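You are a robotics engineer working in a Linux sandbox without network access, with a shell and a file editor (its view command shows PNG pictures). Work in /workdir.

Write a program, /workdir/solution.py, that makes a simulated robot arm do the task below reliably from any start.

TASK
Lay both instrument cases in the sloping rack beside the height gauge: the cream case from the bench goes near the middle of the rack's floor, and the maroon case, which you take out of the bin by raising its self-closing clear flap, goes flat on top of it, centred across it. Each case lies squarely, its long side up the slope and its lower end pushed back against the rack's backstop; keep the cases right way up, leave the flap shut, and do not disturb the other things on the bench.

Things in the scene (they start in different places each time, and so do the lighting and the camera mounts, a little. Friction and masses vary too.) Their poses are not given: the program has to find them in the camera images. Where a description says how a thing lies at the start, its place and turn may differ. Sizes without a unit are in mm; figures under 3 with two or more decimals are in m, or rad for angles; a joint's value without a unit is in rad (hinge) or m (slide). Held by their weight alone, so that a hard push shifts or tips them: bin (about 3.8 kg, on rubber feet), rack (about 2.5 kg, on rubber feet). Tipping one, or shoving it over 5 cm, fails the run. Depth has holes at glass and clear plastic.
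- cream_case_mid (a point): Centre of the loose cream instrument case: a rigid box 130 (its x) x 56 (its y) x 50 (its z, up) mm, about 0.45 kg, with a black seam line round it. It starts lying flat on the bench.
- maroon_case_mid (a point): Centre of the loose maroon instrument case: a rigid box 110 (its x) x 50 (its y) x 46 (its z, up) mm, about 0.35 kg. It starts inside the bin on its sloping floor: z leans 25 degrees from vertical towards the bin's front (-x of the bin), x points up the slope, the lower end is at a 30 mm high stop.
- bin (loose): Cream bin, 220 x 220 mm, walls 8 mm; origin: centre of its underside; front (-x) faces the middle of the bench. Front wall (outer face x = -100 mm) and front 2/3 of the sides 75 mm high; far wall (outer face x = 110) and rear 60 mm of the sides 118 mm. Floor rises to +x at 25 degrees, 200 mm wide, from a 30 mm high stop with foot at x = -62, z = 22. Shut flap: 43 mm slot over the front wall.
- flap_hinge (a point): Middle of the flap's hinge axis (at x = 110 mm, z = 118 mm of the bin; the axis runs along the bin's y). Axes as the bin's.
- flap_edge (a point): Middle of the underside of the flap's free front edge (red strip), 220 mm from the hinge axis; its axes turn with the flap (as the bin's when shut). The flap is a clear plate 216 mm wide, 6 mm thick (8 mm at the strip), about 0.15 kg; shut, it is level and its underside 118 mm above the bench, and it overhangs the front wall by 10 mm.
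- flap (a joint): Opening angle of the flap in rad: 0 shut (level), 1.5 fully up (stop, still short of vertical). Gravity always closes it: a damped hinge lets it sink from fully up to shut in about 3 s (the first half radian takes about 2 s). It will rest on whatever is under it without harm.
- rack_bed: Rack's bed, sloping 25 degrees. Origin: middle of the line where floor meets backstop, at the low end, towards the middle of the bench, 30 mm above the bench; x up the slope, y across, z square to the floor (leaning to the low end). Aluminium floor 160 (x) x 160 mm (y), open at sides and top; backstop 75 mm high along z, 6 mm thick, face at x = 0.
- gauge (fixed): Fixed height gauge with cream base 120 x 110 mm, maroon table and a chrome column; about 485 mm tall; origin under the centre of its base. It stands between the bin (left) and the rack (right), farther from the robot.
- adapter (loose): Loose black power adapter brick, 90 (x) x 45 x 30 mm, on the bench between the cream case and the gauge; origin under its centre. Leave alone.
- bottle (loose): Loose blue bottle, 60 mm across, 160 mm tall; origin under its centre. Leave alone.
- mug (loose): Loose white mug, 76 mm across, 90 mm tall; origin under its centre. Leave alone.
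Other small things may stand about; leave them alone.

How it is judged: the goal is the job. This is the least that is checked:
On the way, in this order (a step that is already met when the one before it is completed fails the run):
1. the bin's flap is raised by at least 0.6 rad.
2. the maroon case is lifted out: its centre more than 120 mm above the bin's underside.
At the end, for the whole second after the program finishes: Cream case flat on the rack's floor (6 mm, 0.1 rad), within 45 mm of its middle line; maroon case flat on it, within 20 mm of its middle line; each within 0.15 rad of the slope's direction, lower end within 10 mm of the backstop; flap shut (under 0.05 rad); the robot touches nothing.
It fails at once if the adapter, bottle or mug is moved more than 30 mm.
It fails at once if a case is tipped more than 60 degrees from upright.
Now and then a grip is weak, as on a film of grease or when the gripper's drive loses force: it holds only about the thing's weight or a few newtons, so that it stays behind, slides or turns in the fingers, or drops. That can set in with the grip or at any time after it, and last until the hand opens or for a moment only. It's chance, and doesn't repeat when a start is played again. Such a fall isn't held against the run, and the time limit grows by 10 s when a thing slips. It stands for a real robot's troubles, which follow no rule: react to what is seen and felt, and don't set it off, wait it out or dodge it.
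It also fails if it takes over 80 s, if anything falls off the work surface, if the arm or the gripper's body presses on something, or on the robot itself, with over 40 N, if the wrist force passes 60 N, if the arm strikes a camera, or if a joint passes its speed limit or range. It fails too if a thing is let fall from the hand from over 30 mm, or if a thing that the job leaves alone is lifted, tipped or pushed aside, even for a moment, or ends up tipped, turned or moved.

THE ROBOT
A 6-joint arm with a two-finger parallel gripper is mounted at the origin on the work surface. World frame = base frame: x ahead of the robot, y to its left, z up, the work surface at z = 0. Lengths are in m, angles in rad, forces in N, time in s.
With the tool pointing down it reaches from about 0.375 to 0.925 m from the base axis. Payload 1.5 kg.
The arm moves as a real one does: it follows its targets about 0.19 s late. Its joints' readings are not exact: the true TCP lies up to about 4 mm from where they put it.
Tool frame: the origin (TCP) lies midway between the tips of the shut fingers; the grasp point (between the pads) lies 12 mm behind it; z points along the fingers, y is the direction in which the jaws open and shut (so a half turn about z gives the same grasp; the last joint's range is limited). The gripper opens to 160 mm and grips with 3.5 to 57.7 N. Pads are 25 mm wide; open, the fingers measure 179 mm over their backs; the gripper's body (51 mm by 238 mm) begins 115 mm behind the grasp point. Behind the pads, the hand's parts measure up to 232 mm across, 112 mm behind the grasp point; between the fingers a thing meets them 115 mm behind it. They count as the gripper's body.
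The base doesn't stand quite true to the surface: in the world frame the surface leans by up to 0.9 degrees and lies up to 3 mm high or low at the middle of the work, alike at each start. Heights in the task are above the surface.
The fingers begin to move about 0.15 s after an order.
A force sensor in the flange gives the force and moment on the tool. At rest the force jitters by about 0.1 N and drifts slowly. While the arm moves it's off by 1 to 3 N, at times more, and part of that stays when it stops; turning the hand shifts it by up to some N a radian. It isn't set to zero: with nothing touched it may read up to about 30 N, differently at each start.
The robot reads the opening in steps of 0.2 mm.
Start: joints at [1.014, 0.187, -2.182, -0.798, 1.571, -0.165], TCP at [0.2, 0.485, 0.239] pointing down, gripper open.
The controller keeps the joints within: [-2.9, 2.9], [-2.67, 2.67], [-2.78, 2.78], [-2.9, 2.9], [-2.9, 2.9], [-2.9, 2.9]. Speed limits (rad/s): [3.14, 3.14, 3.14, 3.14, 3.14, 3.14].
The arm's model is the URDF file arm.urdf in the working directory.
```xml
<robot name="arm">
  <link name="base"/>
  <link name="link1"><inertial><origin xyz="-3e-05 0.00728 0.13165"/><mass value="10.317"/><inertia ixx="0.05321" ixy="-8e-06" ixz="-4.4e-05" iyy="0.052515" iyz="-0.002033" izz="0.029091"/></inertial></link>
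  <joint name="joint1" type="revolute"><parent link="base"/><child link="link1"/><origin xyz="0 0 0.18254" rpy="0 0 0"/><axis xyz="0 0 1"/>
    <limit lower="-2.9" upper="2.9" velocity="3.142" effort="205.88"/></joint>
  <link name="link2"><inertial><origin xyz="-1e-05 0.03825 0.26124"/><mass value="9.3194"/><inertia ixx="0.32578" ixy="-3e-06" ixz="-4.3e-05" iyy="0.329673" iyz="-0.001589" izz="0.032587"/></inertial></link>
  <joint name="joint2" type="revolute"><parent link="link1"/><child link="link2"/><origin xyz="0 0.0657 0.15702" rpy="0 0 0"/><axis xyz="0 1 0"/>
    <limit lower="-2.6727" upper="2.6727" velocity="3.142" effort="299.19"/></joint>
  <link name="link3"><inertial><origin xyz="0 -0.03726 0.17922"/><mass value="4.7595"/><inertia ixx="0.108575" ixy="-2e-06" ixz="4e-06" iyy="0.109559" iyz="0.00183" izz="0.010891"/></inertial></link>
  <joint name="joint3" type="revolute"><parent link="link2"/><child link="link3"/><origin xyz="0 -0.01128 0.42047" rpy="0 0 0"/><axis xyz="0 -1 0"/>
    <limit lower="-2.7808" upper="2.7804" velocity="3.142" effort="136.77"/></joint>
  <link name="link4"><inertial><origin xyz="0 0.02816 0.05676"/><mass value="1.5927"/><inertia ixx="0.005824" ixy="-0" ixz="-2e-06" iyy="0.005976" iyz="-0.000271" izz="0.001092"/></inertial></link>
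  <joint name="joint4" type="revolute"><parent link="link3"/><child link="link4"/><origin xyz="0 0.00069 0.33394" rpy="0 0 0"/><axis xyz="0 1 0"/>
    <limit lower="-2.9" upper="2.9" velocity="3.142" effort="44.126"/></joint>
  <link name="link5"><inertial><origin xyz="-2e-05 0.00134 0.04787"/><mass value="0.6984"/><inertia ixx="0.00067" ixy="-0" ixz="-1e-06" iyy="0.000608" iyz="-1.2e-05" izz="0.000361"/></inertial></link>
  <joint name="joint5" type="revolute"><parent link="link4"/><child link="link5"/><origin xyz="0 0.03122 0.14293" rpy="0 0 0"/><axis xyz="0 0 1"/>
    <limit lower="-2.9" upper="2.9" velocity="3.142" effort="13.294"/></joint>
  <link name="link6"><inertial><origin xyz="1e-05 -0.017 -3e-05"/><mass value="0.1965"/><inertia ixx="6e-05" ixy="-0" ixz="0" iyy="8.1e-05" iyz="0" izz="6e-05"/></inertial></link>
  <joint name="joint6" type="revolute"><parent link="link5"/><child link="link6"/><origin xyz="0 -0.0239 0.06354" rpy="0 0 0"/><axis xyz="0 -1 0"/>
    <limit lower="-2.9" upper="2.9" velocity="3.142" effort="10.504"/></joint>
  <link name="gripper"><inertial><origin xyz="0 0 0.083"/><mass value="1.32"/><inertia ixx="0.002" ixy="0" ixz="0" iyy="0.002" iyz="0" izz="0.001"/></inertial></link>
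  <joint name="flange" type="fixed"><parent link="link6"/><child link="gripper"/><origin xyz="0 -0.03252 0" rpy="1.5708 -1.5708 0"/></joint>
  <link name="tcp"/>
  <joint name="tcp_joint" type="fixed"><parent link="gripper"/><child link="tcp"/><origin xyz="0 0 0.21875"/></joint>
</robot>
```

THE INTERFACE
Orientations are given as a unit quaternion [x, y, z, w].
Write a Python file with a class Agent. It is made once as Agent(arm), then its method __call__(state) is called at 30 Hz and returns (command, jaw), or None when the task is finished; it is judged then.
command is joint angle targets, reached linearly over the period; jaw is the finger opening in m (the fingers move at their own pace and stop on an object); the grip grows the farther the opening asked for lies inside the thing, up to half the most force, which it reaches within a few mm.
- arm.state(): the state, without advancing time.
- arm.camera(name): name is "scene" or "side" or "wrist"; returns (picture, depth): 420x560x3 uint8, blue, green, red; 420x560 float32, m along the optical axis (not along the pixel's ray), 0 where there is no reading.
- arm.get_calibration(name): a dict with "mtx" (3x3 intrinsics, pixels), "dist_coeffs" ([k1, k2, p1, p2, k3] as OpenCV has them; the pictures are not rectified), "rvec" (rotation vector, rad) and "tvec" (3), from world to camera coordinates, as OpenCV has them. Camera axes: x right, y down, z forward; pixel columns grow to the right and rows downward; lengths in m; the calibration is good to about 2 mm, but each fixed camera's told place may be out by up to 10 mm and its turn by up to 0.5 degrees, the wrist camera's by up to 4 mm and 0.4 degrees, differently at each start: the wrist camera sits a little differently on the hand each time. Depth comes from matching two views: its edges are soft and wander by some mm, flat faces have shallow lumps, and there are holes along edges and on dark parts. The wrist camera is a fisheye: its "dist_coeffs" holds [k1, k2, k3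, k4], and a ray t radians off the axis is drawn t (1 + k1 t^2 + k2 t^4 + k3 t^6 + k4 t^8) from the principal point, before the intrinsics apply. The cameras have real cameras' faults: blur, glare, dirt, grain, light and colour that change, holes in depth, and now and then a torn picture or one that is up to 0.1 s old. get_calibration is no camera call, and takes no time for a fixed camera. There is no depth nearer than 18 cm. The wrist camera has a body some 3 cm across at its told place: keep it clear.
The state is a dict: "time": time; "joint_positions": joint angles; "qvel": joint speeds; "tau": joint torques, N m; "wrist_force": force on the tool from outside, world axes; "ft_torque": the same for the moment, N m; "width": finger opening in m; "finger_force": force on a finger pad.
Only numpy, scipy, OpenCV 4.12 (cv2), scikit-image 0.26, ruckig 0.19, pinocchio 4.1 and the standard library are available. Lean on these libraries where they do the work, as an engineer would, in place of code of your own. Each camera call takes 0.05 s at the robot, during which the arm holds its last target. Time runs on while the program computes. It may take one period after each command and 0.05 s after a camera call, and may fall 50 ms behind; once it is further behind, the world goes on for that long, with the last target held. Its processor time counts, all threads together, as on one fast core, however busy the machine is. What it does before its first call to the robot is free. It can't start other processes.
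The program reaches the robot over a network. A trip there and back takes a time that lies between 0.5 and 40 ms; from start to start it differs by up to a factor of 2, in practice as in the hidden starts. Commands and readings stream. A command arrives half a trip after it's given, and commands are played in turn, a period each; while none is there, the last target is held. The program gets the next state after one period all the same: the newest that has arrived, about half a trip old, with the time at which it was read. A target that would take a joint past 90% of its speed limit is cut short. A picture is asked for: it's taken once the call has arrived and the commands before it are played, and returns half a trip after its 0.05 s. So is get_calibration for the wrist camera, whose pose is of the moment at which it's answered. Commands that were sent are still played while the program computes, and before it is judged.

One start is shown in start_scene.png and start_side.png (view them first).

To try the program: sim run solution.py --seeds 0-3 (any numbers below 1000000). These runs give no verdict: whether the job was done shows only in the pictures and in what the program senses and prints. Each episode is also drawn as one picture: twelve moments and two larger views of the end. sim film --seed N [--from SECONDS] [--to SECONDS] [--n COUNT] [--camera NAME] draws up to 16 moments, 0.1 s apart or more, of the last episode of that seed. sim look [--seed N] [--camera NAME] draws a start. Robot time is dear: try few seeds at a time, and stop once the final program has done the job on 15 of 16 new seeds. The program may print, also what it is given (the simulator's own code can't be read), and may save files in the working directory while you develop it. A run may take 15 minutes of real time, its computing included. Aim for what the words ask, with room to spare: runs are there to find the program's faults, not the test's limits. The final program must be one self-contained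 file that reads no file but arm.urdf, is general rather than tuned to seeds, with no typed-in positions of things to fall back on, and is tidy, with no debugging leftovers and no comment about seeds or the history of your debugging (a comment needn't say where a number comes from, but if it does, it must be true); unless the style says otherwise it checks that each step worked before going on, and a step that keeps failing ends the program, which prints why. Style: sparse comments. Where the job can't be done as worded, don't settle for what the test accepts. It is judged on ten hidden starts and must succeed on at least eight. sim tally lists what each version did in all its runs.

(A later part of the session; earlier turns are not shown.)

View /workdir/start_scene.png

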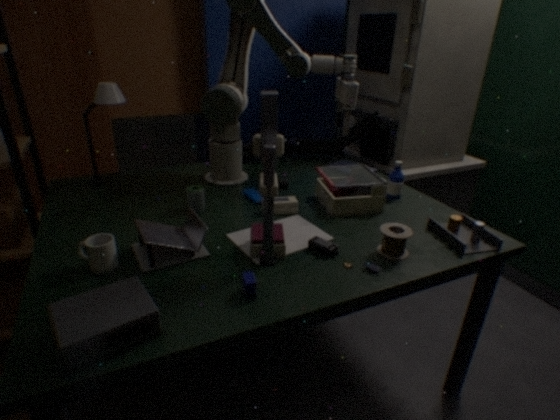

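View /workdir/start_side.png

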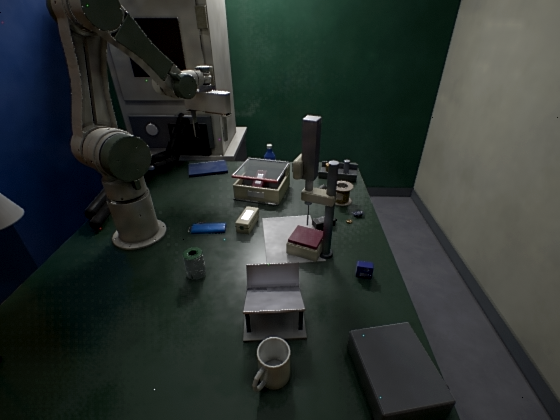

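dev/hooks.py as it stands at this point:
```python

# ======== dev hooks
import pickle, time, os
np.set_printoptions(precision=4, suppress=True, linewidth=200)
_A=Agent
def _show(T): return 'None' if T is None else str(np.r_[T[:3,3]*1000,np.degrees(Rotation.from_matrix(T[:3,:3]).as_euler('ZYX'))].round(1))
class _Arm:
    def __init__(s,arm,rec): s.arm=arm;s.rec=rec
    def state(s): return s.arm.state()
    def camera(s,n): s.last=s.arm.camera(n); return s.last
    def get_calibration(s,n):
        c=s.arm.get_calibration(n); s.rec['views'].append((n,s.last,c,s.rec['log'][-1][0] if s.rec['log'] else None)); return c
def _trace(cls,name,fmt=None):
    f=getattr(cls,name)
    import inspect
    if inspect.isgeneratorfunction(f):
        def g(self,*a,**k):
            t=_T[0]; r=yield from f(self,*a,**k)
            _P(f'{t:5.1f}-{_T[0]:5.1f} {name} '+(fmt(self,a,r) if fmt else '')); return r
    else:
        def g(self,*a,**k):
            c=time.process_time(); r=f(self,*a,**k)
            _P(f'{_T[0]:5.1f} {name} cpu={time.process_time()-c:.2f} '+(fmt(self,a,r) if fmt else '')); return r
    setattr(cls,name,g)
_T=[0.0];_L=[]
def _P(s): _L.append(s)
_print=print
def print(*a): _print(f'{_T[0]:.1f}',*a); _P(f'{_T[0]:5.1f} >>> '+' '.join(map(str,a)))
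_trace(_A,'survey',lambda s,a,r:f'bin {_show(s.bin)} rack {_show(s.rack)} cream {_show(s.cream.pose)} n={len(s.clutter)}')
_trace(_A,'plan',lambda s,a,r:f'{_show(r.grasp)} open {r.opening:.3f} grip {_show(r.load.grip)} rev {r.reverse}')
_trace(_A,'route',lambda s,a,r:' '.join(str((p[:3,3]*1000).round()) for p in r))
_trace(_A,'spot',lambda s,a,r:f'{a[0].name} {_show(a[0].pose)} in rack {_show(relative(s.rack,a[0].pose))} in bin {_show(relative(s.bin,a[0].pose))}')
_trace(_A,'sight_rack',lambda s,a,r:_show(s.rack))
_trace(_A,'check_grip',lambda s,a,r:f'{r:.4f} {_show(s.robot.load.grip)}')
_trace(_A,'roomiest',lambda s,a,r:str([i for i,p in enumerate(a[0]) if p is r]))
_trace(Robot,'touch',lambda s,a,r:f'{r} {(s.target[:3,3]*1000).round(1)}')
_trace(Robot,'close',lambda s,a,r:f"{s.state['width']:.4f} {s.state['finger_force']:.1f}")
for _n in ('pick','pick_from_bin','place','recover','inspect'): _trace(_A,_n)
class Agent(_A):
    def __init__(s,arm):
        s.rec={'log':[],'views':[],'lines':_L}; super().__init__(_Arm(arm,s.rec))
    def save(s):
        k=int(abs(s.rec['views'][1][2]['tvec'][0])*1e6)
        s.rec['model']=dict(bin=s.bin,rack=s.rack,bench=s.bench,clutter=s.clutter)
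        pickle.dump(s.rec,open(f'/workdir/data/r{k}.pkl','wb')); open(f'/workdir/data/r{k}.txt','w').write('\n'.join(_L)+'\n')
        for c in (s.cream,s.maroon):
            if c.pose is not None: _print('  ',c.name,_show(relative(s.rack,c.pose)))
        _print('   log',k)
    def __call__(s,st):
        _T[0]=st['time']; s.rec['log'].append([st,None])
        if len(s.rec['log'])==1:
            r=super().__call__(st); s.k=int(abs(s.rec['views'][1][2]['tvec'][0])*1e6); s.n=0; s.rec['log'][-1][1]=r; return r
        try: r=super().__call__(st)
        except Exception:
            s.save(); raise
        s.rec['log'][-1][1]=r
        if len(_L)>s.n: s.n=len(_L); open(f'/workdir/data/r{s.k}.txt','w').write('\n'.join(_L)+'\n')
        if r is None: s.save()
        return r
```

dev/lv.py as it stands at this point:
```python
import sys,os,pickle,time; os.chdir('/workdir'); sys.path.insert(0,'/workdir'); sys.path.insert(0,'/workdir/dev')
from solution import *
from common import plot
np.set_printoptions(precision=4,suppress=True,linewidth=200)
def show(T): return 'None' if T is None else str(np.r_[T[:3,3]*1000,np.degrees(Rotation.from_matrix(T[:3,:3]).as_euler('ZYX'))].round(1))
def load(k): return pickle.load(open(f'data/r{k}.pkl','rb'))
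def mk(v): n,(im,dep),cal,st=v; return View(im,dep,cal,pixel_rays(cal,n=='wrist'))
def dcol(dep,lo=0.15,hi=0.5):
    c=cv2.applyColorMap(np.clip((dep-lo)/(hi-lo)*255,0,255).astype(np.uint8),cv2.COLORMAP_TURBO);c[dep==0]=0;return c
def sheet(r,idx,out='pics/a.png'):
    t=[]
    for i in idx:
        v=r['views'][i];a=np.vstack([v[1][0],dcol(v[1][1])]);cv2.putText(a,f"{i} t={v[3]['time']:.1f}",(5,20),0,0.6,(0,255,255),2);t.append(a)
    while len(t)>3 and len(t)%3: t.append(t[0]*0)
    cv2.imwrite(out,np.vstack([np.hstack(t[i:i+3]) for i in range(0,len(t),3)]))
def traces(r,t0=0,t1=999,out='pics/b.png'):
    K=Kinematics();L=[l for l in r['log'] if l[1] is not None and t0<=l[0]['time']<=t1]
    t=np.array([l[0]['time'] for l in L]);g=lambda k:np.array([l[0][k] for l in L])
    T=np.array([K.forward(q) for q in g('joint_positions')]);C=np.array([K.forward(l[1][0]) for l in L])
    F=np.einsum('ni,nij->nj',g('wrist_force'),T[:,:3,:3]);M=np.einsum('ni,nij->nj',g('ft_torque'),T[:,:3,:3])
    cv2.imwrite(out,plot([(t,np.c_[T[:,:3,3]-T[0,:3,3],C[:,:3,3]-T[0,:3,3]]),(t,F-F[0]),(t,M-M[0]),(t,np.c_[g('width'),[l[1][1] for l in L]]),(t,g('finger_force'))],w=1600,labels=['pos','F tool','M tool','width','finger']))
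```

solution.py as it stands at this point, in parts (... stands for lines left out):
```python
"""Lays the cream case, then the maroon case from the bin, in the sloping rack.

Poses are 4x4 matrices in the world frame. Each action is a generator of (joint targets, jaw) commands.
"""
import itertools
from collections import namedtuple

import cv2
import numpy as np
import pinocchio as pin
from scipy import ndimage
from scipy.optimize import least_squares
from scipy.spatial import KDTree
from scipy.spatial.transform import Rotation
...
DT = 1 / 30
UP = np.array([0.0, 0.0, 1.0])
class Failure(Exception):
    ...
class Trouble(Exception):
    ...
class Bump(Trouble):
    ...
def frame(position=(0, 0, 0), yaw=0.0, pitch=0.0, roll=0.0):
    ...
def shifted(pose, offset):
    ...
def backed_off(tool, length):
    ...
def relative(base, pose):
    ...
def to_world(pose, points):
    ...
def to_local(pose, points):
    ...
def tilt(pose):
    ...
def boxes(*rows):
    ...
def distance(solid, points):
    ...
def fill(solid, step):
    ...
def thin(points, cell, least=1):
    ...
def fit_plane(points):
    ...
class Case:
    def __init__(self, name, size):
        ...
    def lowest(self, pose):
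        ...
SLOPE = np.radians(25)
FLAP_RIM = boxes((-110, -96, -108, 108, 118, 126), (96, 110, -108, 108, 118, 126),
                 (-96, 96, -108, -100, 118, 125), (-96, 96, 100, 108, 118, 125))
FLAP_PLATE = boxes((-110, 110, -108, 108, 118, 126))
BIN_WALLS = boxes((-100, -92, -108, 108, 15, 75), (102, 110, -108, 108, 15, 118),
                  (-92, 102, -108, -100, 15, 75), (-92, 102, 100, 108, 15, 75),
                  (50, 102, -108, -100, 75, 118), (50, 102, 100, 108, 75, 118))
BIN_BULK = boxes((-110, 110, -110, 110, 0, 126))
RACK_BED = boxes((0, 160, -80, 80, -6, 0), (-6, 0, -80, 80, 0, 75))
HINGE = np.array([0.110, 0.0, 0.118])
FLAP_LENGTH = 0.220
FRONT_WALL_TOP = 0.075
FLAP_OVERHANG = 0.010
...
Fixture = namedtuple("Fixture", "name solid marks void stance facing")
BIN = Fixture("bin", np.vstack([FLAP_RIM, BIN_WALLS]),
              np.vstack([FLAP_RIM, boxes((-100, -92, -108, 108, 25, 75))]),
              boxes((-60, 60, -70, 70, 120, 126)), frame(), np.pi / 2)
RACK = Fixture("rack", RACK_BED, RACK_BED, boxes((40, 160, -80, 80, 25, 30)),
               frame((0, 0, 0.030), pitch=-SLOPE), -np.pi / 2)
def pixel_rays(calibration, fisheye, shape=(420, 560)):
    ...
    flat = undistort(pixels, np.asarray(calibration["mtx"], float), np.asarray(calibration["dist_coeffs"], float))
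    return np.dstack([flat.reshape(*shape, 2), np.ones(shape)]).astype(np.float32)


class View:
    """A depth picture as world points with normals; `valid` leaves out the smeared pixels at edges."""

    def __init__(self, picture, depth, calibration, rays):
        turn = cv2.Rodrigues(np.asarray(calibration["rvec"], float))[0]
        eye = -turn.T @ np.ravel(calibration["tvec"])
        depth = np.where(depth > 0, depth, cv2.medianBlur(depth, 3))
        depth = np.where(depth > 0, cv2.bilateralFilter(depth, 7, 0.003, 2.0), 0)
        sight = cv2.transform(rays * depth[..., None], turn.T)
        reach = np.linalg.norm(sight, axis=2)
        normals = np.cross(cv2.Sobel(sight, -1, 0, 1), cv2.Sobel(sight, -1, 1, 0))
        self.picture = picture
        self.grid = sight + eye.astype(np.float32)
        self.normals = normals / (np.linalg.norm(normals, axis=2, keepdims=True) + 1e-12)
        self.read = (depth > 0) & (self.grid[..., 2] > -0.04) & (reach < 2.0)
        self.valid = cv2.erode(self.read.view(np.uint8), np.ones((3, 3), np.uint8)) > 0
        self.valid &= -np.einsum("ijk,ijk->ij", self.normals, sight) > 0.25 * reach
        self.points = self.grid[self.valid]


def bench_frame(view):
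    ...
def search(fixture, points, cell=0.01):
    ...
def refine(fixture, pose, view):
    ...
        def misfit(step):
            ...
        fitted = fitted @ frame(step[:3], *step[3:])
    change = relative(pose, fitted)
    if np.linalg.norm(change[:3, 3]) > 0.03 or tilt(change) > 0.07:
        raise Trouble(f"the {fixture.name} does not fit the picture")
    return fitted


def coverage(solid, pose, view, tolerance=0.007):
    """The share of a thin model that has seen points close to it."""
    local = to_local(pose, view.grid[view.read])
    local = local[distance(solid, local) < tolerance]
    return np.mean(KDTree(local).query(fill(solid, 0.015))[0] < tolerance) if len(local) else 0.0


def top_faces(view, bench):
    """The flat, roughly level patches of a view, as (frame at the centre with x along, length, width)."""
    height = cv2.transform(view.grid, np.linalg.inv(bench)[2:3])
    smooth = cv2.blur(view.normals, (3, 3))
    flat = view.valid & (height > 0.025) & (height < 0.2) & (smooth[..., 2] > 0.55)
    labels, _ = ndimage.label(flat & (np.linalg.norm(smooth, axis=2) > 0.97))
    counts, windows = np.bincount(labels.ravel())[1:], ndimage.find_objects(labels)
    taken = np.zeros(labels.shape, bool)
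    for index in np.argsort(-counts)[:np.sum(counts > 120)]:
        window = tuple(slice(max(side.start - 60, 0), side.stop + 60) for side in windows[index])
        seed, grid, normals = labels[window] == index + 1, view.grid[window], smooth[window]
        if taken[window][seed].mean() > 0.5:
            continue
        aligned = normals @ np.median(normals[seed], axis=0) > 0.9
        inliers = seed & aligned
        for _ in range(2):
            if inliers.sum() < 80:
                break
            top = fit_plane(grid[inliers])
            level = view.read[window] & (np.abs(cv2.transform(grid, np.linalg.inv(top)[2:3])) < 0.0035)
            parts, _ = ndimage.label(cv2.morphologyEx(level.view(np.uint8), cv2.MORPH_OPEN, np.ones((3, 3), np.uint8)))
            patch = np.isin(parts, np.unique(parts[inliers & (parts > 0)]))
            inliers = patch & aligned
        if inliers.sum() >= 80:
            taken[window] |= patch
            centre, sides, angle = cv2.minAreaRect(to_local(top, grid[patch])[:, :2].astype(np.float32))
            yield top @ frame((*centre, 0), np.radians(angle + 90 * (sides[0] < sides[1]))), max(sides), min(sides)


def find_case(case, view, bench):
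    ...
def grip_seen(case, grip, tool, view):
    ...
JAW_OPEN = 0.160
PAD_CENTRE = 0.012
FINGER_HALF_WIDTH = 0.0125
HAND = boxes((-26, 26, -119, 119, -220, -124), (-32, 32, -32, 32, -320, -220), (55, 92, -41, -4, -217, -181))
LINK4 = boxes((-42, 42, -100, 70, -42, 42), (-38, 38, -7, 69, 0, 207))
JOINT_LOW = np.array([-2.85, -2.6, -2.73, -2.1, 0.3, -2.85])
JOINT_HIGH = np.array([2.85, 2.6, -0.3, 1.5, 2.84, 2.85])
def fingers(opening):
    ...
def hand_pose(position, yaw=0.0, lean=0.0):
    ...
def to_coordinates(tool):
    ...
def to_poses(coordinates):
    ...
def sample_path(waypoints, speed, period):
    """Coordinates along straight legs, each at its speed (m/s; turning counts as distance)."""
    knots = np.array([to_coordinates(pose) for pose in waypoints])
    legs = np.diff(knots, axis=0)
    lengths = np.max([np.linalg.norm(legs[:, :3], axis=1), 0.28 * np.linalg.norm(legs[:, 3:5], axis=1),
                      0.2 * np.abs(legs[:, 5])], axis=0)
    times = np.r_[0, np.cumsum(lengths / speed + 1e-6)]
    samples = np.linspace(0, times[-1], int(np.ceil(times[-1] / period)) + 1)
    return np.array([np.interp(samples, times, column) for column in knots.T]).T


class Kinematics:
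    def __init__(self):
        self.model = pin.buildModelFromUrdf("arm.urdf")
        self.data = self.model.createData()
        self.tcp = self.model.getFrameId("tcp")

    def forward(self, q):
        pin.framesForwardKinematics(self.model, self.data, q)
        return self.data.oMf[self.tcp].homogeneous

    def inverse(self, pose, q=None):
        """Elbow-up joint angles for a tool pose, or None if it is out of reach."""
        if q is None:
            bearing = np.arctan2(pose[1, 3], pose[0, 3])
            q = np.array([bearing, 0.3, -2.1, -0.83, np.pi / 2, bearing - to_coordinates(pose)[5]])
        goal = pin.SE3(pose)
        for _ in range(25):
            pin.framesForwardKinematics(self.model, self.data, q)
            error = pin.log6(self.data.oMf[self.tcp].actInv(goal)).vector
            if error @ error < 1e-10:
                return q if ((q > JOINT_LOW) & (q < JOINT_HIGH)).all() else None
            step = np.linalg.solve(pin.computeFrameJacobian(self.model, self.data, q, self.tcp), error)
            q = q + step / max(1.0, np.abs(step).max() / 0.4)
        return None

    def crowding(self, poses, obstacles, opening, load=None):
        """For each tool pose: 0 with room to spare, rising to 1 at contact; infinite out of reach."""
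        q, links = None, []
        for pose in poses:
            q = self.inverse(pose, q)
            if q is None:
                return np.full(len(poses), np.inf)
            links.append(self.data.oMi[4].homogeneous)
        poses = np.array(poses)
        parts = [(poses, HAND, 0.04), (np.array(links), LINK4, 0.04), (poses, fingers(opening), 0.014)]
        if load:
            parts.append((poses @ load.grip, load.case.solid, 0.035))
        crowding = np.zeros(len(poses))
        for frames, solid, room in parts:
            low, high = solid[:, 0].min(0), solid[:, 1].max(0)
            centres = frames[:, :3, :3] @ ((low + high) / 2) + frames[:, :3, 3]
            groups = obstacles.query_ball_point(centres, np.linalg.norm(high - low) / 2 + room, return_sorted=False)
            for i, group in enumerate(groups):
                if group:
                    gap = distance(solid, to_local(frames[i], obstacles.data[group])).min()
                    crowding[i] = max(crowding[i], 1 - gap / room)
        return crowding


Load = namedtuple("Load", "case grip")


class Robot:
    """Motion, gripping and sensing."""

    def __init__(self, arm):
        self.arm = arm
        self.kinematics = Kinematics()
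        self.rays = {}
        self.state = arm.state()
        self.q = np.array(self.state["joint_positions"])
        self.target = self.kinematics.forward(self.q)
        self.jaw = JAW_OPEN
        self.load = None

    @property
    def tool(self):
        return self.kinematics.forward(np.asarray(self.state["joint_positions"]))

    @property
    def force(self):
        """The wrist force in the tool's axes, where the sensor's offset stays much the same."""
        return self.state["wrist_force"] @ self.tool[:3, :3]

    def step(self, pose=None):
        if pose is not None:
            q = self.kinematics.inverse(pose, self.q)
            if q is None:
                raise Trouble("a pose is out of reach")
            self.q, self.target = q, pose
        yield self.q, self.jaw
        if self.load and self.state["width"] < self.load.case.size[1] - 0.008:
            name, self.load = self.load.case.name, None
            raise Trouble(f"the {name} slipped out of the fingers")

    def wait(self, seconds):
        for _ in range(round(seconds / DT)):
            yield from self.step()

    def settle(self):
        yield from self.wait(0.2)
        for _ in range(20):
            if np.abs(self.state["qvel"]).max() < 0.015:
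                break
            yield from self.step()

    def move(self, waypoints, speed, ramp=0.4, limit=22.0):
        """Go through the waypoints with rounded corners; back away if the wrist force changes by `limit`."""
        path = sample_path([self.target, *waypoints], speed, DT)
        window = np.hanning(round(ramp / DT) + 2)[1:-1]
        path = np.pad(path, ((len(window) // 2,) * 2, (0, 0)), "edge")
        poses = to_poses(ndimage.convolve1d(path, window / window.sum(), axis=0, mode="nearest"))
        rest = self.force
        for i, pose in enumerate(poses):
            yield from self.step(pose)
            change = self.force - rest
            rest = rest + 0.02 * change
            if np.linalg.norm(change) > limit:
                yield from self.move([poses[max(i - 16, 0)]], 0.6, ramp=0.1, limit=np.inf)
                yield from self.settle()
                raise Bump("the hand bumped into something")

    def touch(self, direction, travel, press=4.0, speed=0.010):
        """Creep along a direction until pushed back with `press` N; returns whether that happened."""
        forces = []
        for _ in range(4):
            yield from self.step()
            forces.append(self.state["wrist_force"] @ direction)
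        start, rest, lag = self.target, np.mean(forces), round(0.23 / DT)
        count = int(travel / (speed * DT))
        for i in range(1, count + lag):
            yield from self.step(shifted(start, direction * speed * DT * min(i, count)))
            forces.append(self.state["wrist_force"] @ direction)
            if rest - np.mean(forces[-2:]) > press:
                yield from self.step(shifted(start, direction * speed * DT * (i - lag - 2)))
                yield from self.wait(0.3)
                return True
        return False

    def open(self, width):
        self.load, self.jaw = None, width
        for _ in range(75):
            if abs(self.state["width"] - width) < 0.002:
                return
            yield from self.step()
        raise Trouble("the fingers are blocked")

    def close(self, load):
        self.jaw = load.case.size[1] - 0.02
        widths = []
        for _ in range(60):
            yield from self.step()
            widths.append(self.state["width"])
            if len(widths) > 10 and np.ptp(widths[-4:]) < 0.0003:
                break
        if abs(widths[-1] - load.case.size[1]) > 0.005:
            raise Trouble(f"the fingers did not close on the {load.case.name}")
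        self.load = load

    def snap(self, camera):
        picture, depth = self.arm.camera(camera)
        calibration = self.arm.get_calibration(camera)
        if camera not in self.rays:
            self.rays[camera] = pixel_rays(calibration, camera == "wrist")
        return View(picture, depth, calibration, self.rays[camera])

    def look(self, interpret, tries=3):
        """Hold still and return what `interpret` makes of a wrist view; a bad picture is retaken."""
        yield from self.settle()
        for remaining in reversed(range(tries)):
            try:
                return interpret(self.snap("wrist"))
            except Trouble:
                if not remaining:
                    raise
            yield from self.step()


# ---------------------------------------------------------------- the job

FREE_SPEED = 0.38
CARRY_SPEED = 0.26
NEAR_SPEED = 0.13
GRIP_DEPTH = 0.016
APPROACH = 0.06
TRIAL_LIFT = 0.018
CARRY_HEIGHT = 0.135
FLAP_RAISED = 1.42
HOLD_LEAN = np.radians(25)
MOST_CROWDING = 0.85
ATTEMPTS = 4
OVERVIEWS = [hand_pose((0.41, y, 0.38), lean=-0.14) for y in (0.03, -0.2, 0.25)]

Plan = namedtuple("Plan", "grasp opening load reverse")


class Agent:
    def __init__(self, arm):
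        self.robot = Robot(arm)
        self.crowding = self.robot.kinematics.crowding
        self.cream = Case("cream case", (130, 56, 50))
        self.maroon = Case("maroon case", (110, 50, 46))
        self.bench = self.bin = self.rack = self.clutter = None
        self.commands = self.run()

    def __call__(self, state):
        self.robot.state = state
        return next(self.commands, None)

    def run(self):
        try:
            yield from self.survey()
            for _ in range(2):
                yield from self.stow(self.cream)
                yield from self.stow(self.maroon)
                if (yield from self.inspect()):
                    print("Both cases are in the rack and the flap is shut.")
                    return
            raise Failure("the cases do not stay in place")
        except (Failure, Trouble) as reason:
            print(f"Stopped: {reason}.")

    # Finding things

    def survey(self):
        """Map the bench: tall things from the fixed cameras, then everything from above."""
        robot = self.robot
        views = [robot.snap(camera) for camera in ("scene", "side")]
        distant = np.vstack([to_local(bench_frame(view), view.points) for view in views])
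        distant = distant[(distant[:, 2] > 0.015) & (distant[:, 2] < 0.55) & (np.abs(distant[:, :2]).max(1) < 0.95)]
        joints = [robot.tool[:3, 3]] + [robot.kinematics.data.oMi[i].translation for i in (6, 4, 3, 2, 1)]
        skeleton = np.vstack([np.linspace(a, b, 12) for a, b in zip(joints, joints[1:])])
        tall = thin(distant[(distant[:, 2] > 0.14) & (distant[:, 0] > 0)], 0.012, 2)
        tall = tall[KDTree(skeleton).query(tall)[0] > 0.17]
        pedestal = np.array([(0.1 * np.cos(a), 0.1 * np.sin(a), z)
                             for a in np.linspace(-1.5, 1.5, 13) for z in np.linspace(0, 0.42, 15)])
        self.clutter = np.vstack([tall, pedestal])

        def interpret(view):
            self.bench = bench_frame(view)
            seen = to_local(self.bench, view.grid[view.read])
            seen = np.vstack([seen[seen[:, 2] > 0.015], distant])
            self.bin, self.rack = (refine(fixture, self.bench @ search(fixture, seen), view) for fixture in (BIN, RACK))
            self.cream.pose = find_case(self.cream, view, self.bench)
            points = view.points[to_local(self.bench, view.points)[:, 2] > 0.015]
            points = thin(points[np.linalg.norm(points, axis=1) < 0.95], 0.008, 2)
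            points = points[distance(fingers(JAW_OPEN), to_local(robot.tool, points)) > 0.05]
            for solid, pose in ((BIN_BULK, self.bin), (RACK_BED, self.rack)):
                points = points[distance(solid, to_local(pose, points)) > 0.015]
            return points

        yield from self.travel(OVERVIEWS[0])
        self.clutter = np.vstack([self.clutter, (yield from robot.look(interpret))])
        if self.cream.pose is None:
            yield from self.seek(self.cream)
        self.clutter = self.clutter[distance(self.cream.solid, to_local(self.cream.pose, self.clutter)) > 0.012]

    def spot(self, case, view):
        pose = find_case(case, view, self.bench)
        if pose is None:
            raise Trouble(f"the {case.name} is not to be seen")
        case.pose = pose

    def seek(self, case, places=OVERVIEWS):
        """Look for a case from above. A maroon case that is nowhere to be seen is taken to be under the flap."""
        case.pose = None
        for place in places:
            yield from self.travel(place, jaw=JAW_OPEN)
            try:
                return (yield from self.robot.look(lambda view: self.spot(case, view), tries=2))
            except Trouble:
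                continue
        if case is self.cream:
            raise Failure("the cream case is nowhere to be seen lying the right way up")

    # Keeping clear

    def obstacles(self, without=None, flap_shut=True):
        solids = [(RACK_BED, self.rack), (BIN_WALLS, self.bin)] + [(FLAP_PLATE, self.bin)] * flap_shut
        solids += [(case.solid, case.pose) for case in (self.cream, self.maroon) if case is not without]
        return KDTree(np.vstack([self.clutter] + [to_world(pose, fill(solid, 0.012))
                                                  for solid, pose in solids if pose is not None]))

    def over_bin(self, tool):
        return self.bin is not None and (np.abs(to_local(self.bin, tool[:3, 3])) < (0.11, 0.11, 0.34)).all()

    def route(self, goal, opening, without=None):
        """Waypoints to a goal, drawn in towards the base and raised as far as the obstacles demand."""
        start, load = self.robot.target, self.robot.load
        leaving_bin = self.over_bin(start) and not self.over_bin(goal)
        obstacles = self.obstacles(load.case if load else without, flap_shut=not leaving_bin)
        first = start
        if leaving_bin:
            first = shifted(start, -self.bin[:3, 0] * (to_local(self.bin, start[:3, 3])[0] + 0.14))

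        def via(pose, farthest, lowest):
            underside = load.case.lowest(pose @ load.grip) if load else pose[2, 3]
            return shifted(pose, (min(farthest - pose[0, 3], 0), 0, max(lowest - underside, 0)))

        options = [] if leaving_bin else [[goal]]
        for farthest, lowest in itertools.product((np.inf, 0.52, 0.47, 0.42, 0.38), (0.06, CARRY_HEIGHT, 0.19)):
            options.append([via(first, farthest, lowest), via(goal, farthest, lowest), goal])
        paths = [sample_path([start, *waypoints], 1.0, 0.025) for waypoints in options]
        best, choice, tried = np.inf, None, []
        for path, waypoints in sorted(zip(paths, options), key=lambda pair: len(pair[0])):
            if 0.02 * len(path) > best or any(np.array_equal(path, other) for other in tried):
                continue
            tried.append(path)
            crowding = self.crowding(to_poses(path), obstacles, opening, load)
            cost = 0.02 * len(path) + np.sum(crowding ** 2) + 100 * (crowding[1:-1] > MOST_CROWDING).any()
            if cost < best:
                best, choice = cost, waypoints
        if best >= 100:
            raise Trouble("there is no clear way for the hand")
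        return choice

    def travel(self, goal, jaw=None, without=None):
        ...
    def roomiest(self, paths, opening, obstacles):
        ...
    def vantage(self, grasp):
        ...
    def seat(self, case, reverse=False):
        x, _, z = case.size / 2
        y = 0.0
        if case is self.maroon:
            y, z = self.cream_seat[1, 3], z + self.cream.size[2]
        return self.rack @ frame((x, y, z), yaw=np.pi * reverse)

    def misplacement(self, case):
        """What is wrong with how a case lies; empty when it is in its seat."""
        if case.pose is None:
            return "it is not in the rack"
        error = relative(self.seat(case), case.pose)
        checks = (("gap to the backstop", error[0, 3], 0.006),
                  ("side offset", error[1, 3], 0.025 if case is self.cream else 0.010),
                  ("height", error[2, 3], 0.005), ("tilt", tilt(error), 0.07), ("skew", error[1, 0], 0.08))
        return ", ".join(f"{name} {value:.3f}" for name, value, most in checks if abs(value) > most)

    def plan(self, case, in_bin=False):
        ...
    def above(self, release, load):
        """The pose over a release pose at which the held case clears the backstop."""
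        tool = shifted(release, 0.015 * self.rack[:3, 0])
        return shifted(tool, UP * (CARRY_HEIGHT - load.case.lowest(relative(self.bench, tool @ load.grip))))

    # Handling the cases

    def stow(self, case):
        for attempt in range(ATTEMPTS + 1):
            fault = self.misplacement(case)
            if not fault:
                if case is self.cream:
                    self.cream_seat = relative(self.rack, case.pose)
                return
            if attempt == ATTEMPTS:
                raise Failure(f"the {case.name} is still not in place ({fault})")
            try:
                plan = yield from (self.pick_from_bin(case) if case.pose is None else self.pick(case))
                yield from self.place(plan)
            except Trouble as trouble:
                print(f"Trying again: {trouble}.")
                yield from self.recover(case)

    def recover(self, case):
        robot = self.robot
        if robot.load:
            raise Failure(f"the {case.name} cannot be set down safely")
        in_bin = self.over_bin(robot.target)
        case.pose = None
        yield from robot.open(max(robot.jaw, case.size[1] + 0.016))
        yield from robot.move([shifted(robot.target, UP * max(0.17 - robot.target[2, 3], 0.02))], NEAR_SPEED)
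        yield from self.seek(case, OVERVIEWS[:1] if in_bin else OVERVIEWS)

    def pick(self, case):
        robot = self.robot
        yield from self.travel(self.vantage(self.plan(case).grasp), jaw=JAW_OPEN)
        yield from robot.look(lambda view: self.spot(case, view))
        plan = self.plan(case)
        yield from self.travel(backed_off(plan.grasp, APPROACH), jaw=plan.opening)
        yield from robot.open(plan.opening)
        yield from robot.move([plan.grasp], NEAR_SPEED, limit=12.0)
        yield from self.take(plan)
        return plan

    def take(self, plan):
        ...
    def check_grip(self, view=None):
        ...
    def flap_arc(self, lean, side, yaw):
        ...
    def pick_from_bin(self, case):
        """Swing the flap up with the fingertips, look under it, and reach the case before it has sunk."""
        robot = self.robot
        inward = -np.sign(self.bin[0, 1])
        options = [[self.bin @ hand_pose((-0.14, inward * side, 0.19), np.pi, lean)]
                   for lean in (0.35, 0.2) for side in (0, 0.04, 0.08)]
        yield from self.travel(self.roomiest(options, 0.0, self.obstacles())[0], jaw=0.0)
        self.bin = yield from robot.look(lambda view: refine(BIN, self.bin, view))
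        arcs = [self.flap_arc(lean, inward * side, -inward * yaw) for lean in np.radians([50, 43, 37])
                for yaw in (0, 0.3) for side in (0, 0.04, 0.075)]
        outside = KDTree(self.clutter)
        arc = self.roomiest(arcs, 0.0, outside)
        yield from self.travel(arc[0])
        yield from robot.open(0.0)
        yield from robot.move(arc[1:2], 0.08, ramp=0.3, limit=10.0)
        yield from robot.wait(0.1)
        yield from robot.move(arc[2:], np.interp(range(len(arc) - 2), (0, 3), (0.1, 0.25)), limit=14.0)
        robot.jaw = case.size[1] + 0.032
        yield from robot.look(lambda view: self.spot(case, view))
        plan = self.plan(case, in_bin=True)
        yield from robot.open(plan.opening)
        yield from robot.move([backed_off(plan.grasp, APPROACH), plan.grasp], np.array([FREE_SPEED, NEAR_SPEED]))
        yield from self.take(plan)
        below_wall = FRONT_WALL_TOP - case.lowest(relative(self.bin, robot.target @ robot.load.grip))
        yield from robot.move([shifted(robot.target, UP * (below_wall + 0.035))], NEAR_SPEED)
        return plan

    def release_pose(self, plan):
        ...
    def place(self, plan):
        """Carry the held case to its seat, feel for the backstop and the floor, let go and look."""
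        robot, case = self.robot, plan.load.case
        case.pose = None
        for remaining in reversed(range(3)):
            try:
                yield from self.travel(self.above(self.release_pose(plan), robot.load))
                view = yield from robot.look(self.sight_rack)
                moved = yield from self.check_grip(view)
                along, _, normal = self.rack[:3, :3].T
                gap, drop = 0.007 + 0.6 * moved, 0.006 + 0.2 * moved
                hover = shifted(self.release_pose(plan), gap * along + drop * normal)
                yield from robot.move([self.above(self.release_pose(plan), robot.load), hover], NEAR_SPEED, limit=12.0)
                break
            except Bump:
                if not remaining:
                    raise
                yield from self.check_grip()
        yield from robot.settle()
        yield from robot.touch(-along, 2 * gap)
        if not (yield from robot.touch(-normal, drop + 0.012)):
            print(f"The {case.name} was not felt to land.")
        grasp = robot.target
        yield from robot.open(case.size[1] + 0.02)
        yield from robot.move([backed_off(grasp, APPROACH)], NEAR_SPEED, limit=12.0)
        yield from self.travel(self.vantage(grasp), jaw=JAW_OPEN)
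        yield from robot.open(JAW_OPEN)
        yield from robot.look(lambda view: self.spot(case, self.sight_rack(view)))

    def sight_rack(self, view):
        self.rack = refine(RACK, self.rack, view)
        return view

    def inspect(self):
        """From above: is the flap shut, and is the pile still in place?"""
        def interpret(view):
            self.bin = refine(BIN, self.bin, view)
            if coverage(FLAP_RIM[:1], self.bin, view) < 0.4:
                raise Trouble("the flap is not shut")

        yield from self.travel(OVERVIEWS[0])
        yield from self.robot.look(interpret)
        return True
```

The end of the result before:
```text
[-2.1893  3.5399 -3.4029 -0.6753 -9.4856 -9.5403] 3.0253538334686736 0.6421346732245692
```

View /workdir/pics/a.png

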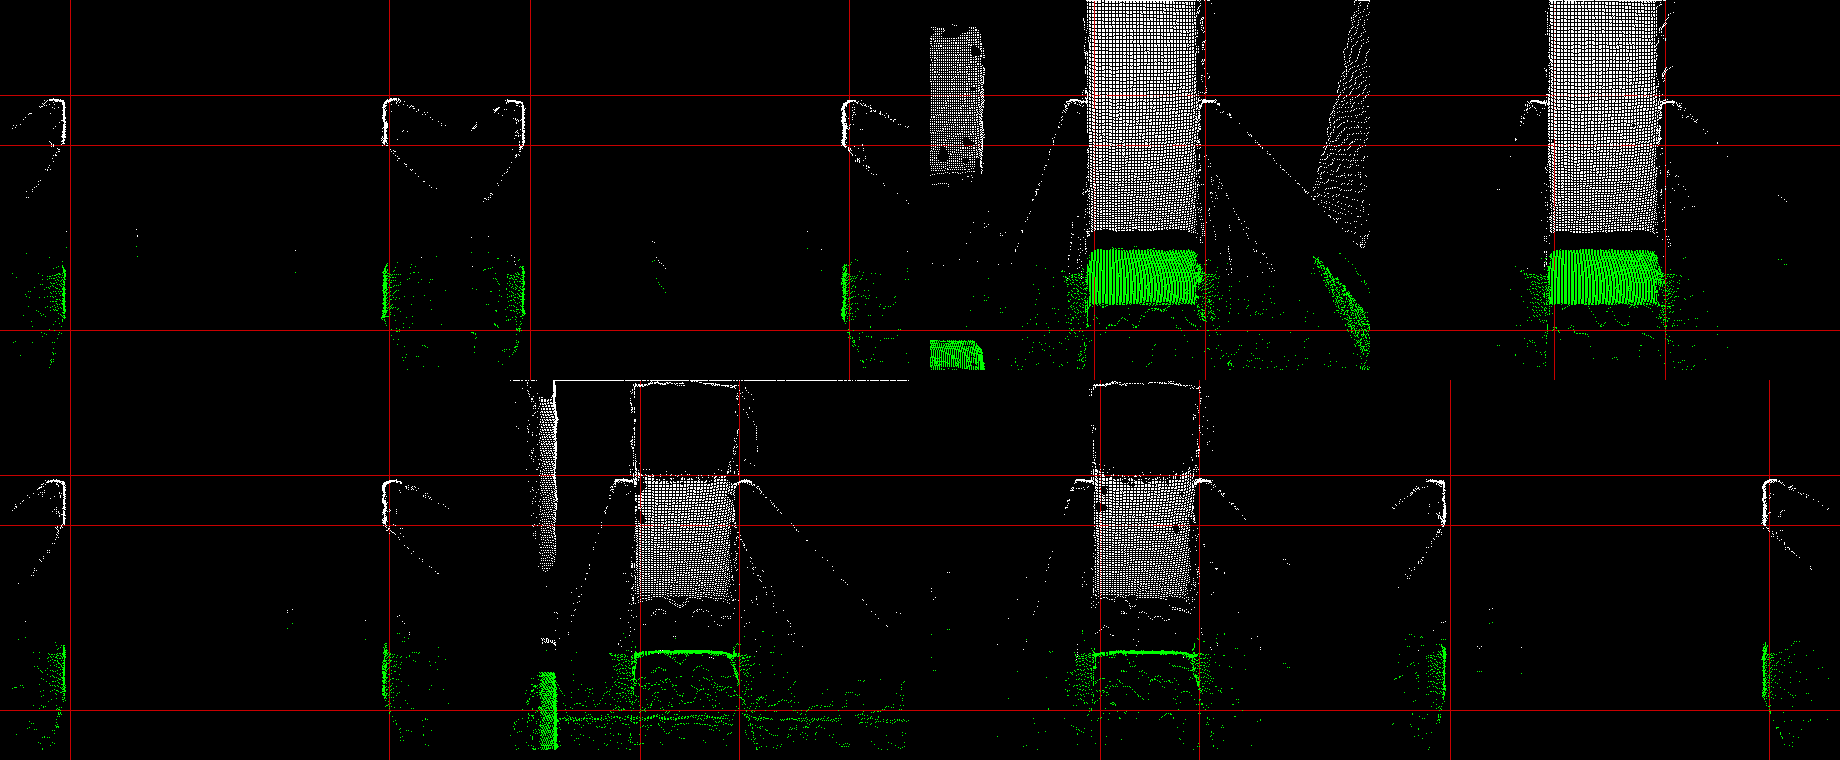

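```bash
cd /workdir; cat > dev/ed.py <<'E'
class Ed:
    def __init__(s,p='/workdir/solution.py'): s.p=p; s.s=open(p).read()
    def r(s,a,b):
        assert s.s.count(a)==1,(s.s.count(a),a); s.s=s.s.replace(a,b)
    def between(s,a,b,new):
        i=s.s.index(a); j=s.s.index(b,i) if b else len(s.s); s.s=s.s[:i]+new+s.s[j:]
    def save(s): open(s.p,'w').write(s.s)
E
python3 - <<'E'
import sys; sys.path.insert(0,'dev')
from ed import Ed
e=Ed()
e.r('''    def __init__(self, picture, depth, calibration, rays):
        turn = cv2.Rodrigues(np.asarray(calibration["rvec"], float))[0]
        eye = -turn.T @ np.ravel(calibration["tvec"])
''','''    def __init__(self, depth, calibration, rays, correction=0.0):
        turn = cv2.Rodrigues(np.asarray(calibration["rvec"], float))[0]
        eye = correction - turn.T @ np.ravel(calibration["tvec"])
''')
e.r("        self.picture = picture\n","")
e.between("def coverage(","def top_faces",'''def camera_offset(view, tool, width):
    """How far the wrist camera misplaces the open fingers' pads, in the tool's frame."""
    points = to_local(tool, view.points)
    inward = -np.sign(points[:, 1]) * (view.normals[view.valid] @ tool[:3, 1])
    near = (np.abs(points[:, [0, 2]] + (0, 0.015)) < 0.022).all(1) & (np.abs(np.abs(points[:, 1]) - width / 2) < 0.01)
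    pads = [points[near & (inward > 0.8) & (side * points[:, 1] > 0)] for side in (1, -1)]
    if min(map(len, pads)) < 15:
        return np.zeros(3)
    return np.array([np.mean([np.percentile(pad[:, 0], (3, 97)) for pad in pads]),
                     np.mean([np.median(pad[:, 1]) for pad in pads]), 0.0])


''')
e.r('''        self.load = None

    @property
    def tool''','''        self.load = None
        self.camera_offset = np.zeros(3)

    @property
    def tool''')
e.between('''    @property
    def force''',"    def step(","")
e.r('''        rest = self.force
''','''        rest = self.state["wrist_force"]
''')
e.r('''            change = self.force - rest
            rest = rest + 0.02 * change
''','''            change = self.state["wrist_force"] - rest
            rest = rest + 0.04 * change
''')
e.r("limit=22.0","limit=15.0")
e.r('''        picture, depth = self.arm.camera(camera)''','''        _, depth = self.arm.camera(camera)''')
e.r('''        return View(picture, depth, calibration, self.rays[camera])''','''        correction = -self.tool[:3, :3] @ self.camera_offset if camera == "wrist" else 0.0
        return View(depth, calibration, self.rays[camera], correction)''')
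e.between("    def run(self):","    # Finding things",'''    def run(self):
        try:
            yield from self.survey()
            attempts = {self.cream: 0, self.maroon: 0}
            while case := next((case for case in attempts if self.misplacement(case)), None):
                attempts[case] += 1
                if attempts[case] > ATTEMPTS:
                    raise Failure(f"the {case.name} is still not in place: {self.misplacement(case)}")
                yield from self.stow(case)
            yield from self.travel(OVERVIEWS[0])
            yield from self.robot.look(self.check_flap, tries=8)
            print("Both cases are in the rack and the flap is shut.")
        except (Failure, Trouble) as reason:
            print(f"Stopped: {reason}.")

''')
e.r('''        views = [robot.snap(camera) for camera in ("scene", "side")]
''','''        robot.camera_offset = camera_offset(robot.snap("wrist"), robot.tool, robot.state["width"])
        views = [robot.snap(camera) for camera in ("scene", "side")]
''')
e.between("    def spot(","    # Keeping clear",'''    def sight_rack(self, view):
        """Refit the rack to a view; the cases that lie in it go along."""
        rack = refine(RACK, self.rack, view)
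        for case in (self.cream, self.maroon):
            if self.in_rack(case.pose):
                case.pose = rack @ relative(self.rack, case.pose)
        self.rack = rack
        return view

    def spot(self, case, view):
        pose = find_case(case, view, self.bench)
        if pose is None:
            raise Trouble(f"the {case.name} is not to be seen")
        if self.in_rack(pose):
            self.sight_rack(view)
        case.pose = pose

    def seek(self, case, places=OVERVIEWS):
        """Look for a case from above. A maroon case that is nowhere to be seen is taken to be under the flap."""
        def interpret(view):
            if case is self.maroon:
                with suppress(Trouble):
                    self.spot(self.cream, view)
            self.spot(case, view)

        for place in places:
            yield from self.travel(place, jaw=JAW_OPEN)
            with suppress(Trouble):
                return (yield from self.robot.look(interpret, tries=2))
        if case is self.cream:
            raise Failure("the cream case is nowhere to be seen lying the right way up")

    def check_flap(self, view):
        points = view.grid[view.read]
        strip = points[distance(FLAP_RIM[:1], to_local(self.bin, points)) < 0.02]
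        if len(strip) < 50 or np.percentile(to_local(bench_frame(view), strip)[:, 2], 75) > FLAP_RIM[0, 1, 2] + 0.006:
            raise Trouble("the flap is not shut")

''')
e.r("from collections import namedtuple\n","from collections import namedtuple\nfrom contextlib import suppress\n")
e.r('''    def over_bin(self, tool):
        return self.bin is not None and (np.abs(to_local(self.bin, tool[:3, 3])) < (0.11, 0.11, 0.34)).all()
''','''    def in_bin(self, pose, ceiling=0.34):
        return self.bin is not None and (np.abs(to_local(self.bin, pose[:3, 3])) < (0.12, 0.11, ceiling)).all()

    def in_rack(self, pose):
        return pose is not None and (np.abs(to_local(self.rack, pose[:3, 3]) - (0.07, 0, 0.05)) < 0.08).all()
''')
e.r("self.over_bin(start) and not self.over_bin(goal)","self.in_bin(start) and not self.in_bin(goal)")
e.r('''            cost = 0.02 * len(path) + np.sum(crowding ** 2) + 100 * (crowding[1:-1] > MOST_CROWDING).any()
''','''            runs_into = (crowding[1:] > MOST_CROWDING) & (crowding[:-1] <= MOST_CROWDING)
            cost = 0.02 * len(path) + np.sum(crowding ** 2) + 100 * runs_into.any()
''')
e.r("y, z = self.cream_seat[1, 3], z + self.cream.size[2]","y, z = relative(self.rack, self.cream.pose)[1, 3], z + self.cream.size[2]")
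e.r('''        if case.pose is None:
            return "it is not in the rack"''','''        if not self.in_rack(case.pose):
            return "it is not in the rack"''')
e.between("    def stow(","    def recover",'''    def stow(self, case):
        try:
            under_flap = case.pose is None or self.in_bin(case.pose, ceiling=HINGE[2])
            plan = yield from (self.pick_from_bin(case) if under_flap else self.pick(case))
            yield from self.place(plan)
            if fault := self.misplacement(case):
                print(f"The {case.name} does not lie right: {fault}.")
        except Trouble as trouble:
            print(f"Trying again: {trouble}.")
            yield from self.recover(case)

''')
e.r("in_bin = self.over_bin(robot.target)","in_bin = self.in_bin(robot.target)")
e.between("        yield from robot.look(lambda view: self.spot(case, self.sight_rack(view)))",None,"        yield from robot.look(lambda view: self.spot(case, view))\n")
e.save()
h=Ed('/workdir/dev/hooks.py');h.r(",'inspect')",")");h.s=h.s.replace("['views'][1][2]","['views'][2][2]");h.r("n={len(s.clutter)}","n={len(s.clutter)} cam {s.robot.camera_offset*1000}");h.save()
h=Ed('/workdir/dev/lv.py');h.r("View(im,dep","View(dep");h.save()
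E
cat > dev/offline.py <<'E'
# Dry run of the planner on saved fixed-camera snapshots; no simulator time used.
from lv import *
import glob, solution as S
def poses(d):
    V={k:View(d[k][0][1],d[k][1],pixel_rays(d[k][1],False)) for k in('scene','side')};B={k:bench_frame(V[k]) for k in V}
    pts=np.vstack([to_local(B[k],V[k].points) for k in V]);pts=pts[pts[:,2]>0.015]
    rack=search(RACK,pts)
    fx=BIN._replace(marks=boxes((-100,-92,-108,108,25,75),(-92,0,-108,-100,55,75)),void=boxes((-150,-130,-70,70,60,66)))
    bn=search(fx,pts[pts[:,1]>0.0])
    tall=pts[(pts[:,2]>0.14)&(pts[:,2]<0.55)&(pts[:,0]>0.5)&(pts[:,0]<0.95)&(abs(pts[:,1])<0.25)]
    low=thin(pts[(pts[:,2]<0.17)&(np.linalg.norm(pts,axis=1)<0.95)&(pts[:,0]>0.2)],0.008,2)
    for s,p in((BIN_BULK,bn),(RACK_BED,rack)): low=low[distance(s,to_local(p,low))>0.03]
    c=low[(low[:,2]>0.04)&(low[:,2]<0.06)&(low[:,0]>0.35)&(low[:,0]<0.6)&(abs(low[:,1])<0.2)]
    c=c[KDTree(tall[:,:2]).query(c[:,:2])[0]>0.06];m=np.median(c,0);c=c[np.linalg.norm(c-m,axis=1)<0.075]
    w,v=np.linalg.eigh(np.cov(c[:,:2].T));cream=frame((*c[:,:2].mean(0),0.025),np.arctan2(v[1,1],v[0,1]))
    low=low[distance(np.array([[[-.065,-.028,-.025],[.065,.028,.025]]]),to_local(cream,low))>0.022]
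    return bn,rack,cream,thin(tall,0.012,2),low
class Arm:
    def __init__(s,st):s.st=st
    def state(s):return s.st
ped=np.array([(0.1*np.cos(a),0.1*np.sin(a),z) for a in np.linspace(-1.5,1.5,13) for z in np.linspace(0,0.42,15)])
def dry(st,bn,rack,cream,clutter,ymar=0.0,verbose=True):
    A=Agent(Arm(st));r=A.robot;A.bench=np.eye(4);A.bin=bn;A.rack=rack;A.cream.pose=cream;A.clutter=np.vstack([clutter,ped])
    r.target=OVERVIEWS[0];r.q=r.kinematics.inverse(r.target);worst=[0,'',0,0,0.];stage=['']
    def step(pose=None):
        if pose is not None:
            q=r.kinematics.inverse(pose,r.q)
            if q is None: raise Trouble('reach '+stage[0])
            worst[2]=max(worst[2],abs(q-r.q).max()*30);r.q=q;r.target=pose;worst[4]+=1
            if worst[4]%2==0:
                P=TALL;g=min(distance(HAND,to_local(pose,P)).min(),distance(LINK4,to_local(r.kinematics.data.oMi[4].homogeneous,P)).min(),distance(r.load.case.solid,to_local(pose@r.load.grip,P)).min() if r.load else 1)
                if 1-g>worst[0]:worst[0]=1-g;worst[1]=stage[0]
        worst[3]+=1
        r.state=dict(st,joint_positions=r.q,width=r.load.case.size[1] if r.load else r.jaw,qvel=np.zeros(6))
        yield
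    TALL=clutter
    r.step=step
    def look(f,tries=3):
        yield from r.wait(0.5)
    r.look=look
    def close(l): r.load=l; yield from r.wait(0.5)
    r.close=close
    def touch(d,t,**k): yield from r.move([shifted(r.target,d*0.006)],0.01); return True
    r.touch=touch
    def cg(view=None): yield; return 0
    A.check_grip=cg
    S.refine=lambda f,p,v:p
    out=[]
    try:
        for case in (A.cream,A.maroon):
            stage[0]='pick '+case.name
            if case is A.cream: plan=drive(A.pick(case))
            else:
                n=[0]
                def look2(f,tries=3):
                    n[0]+=1
                    if n[0]==2: case.pose=bn@frame((-0.022,ymar,0.066),pitch=-SLOPE)
                    yield from r.wait(0.5)
                    return f(FAKE) if n[0]==1 else None
                r.look=look2;plan=drive(A.pick_from_bin(case));r.look=look
            stage[0]='place '+case.name
            out.append(f"p={np.degrees(np.arctan2(-plan.load.grip[0,2],-plan.load.grip[2,2])):.0f} o={plan.opening:.3f} rel={np.degrees(to_coordinates(A.release_pose(plan))[5]):.0f}")
            drive(A.place(plan));case.pose=A.seat(case)
        stage[0]='home';drive(A.travel(OVERVIEWS[0]));res='ok'
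    except (Trouble,Failure) as e: res=f'FAIL {stage[0]}: {e}'
    return res,f'gap {1-worst[0]:.3f} in {worst[1]} qv {worst[2]:.1f} t {worst[3]/30:.0f} {out}',1-worst[0]
class FAKE: points=np.zeros((0,3))
def drive(g):
    try:
        while True: next(g)
    except StopIteration as e: return e.value
if __name__=='__main__':
    if not os.path.exists('data/lay.pkl'):
        L=[]
        for f in sorted(glob.glob('data/[fg]*.pkl')):
            d=pickle.load(open(f,'rb'));L.append((f,d['st'],*poses(d)))
        pickle.dump(L,open('data/lay.pkl','wb'))
    for f,st,bn,rack,cream,tall,low in pickle.load(open('data/lay.pkl','rb')):
        t=time.process_time()
        print(f[5:12],*dry(st,bn,rack,cream,np.vstack([tall,low]),-0.035)[:2],f'cpu {time.process_time()-t:.1f}',(bn[:2,3]*100).round(),(cream[:2,3]*100).round())
E
cd dev; OMP_NUM_THREADS=1 python3 offline.py
```

```text
f539425 FAIL pick maroon case: there is no room for the hand gap 0.022 in pick cream case qv 1.3 t 14 ['p=-0 o=0.072 rel=-85'] cpu 0.2 [45. 28.] [56.  1.]
f551603 FAIL pick maroon case: there is no room for the hand gap 0.039 in place cream case qv 2.2 t 15 ['p=-12 o=0.088 rel=110'] cpu 0.1 [45. 26.] [47.  2.]
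f551960 FAIL pick maroon case: there is no room for the hand gap 0.034 in pick cream case qv 1.1 t 15 ['p=12 o=0.088 rel=-95'] cpu 0.1 [46. 17.] [48. -8.]
f555185 ok gap 0.043 in pick cream case qv 1.7 t 31 ['p=12 o=0.088 rel=-70', 'p=12 o=0.082 rel=-70'] cpu 0.2 [57. 25.] [49.  2.]
f556511 ok gap 0.045 in pick cream case qv 2.2 t 33 ['p=-0 o=0.088 rel=110', 'p=-0 o=0.082 rel=-70'] cpu 0.2 [45. 29.] [ 54. -12.]
f557120 ok gap 0.027 in place maroon case qv 2.5 t 31 ['p=12 o=0.072 rel=-80', 'p=12 o=0.082 rel=-80'] cpu 0.2 [50. 23.] [45.  2.]
f565569 FAIL pick cream case: there is no clear way for the hand gap 0.121 in pick cream case qv 1.1 t 2 [] cpu 0.1 [68. 15.] [48. -2.]
f567553 ok gap 0.047 in place maroon case qv 2.0 t 32 ['p=-0 o=0.088 rel=95', 'p=-0 o=0.082 rel=-85'] cpu 0.2 [49. 20.] [46. -4.]
f570607 FAIL pick cream case: there is no clear way for the hand gap 0.135 in pick cream case qv 1.9 t 2 [] cpu 0.0 [51. 17.] [49. -9.]
f571380 ok gap 0.038 in pick maroon case qv 1.4 t 32 ['p=-0 o=0.088 rel=-90', 'p=-0 o=0.082 rel=-90'] cpu 0.2 [56. 22.] [ 42. -13.]
f571916 FAIL pick maroon case: there is no room for the hand gap 0.039 in pick maroon case qv 1.3 t 15 ['p=-0 o=0.088 rel=-95'] cpu 0.1 [52. 30.] [45. -1.]
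f572147 ok gap 0.022 in pick cream case qv 2.1 t 33 ['p=-0 o=0.088 rel=100', 'p=-0 o=0.082 rel=-80'] cpu 0.2 [56. 31.] [45.  3.]
f572231 FAIL pick maroon case: there is no room for the hand gap 0.020 in pick maroon case qv 2.2 t 16 ['p=-0 o=0.088 rel=105'] cpu 0.2 [61. 21.] [ 44. -10.]
f573140 FAIL pick maroon case: there is no room for the hand gap 0.032 in place cream case qv 1.8 t 15 ['p=-12 o=0.088 rel=-90'] cpu 0.1 [43. 29.] [53. -6.]
f576068 ok gap 0.026 in pick maroon case qv 1.8 t 34 ['p=-0 o=0.088 rel=-85', 'p=12 o=0.082 rel=-85'] cpu 0.2 [64. 22.] [44.  2.]
f579907 ok gap 0.033 in place cream case qv 1.7 t 34 ['p=12 o=0.088 rel=-80', 'p=12 o=0.082 rel=-80'] cpu 0.3 [58. 22.] [54. -0.]
f580597 ok gap 0.034 in pick maroon case qv 1.6 t 31 ['p=12 o=0.088 rel=-70', 'p=12 o=0.082 rel=-70'] cpu 0.2 [54. 32.] [50.  6.]
f580860 ok gap 0.026 in pick maroon case qv 2.1 t 34 ['p=-0 o=0.088 rel=105', 'p=12 o=0.082 rel=-75'] cpu 0.2 [49. 27.] [48. -2.]
f588475 ok gap 0.031 in pick maroon case qv 2.3 t 33 ['p=-0 o=0.088 rel=-90', 'p=-12 o=0.082 rel=90'] cpu 0.2 [55. 29.] [48. -1.]
f591394 FAIL pick maroon case: there is no room for the hand gap 0.051 in place cream case qv 1.2 t 15 ['p=12 o=0.080 rel=-70'] cpu 0.1 [39. 39.] [48. 13.]
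g0.pkl FAIL pick maroon case: there is no room for the hand gap 0.042 in pick maroon case qv 1.3 t 15 ['p=-0 o=0.088 rel=-75'] cpu 0.1 [52. 29.] [50. -9.]
g1.pkl FAIL pick maroon case: there is no room for the hand gap 0.039 in place cream case qv 1.3 t 15 ['p=-0 o=0.088 rel=-90'] cpu 0.1 [50. 38.] [45. 11.]
g2.pkl FAIL pick cream case: there is no clear way for the hand gap 0.132 in pick cream case qv 1.8 t 2 [] cpu 0.0 [60. 23.] [54. -5.]
g3.pkl FAIL pick maroon case: there is no room for the hand gap 0.043 in place cream case qv 2.1 t 15 ['p=-0 o=0.088 rel=85'] cpu 0.1 [42. 36.] [50.  8.]
g4.pkl FAIL pick maroon case: there is no room for the hand gap 0.039 in place cream case qv 2.2 t 15 ['p=-12 o=0.088 rel=95'] cpu 0.1 [50. 33.] [54. -2.]
g5.pkl ok gap 0.050 in place maroon case qv 1.4 t 32 ['p=-0 o=0.080 rel=-95', 'p=-0 o=0.082 rel=-95'] cpu 0.2 [54. 18.] [53. -4.]
```

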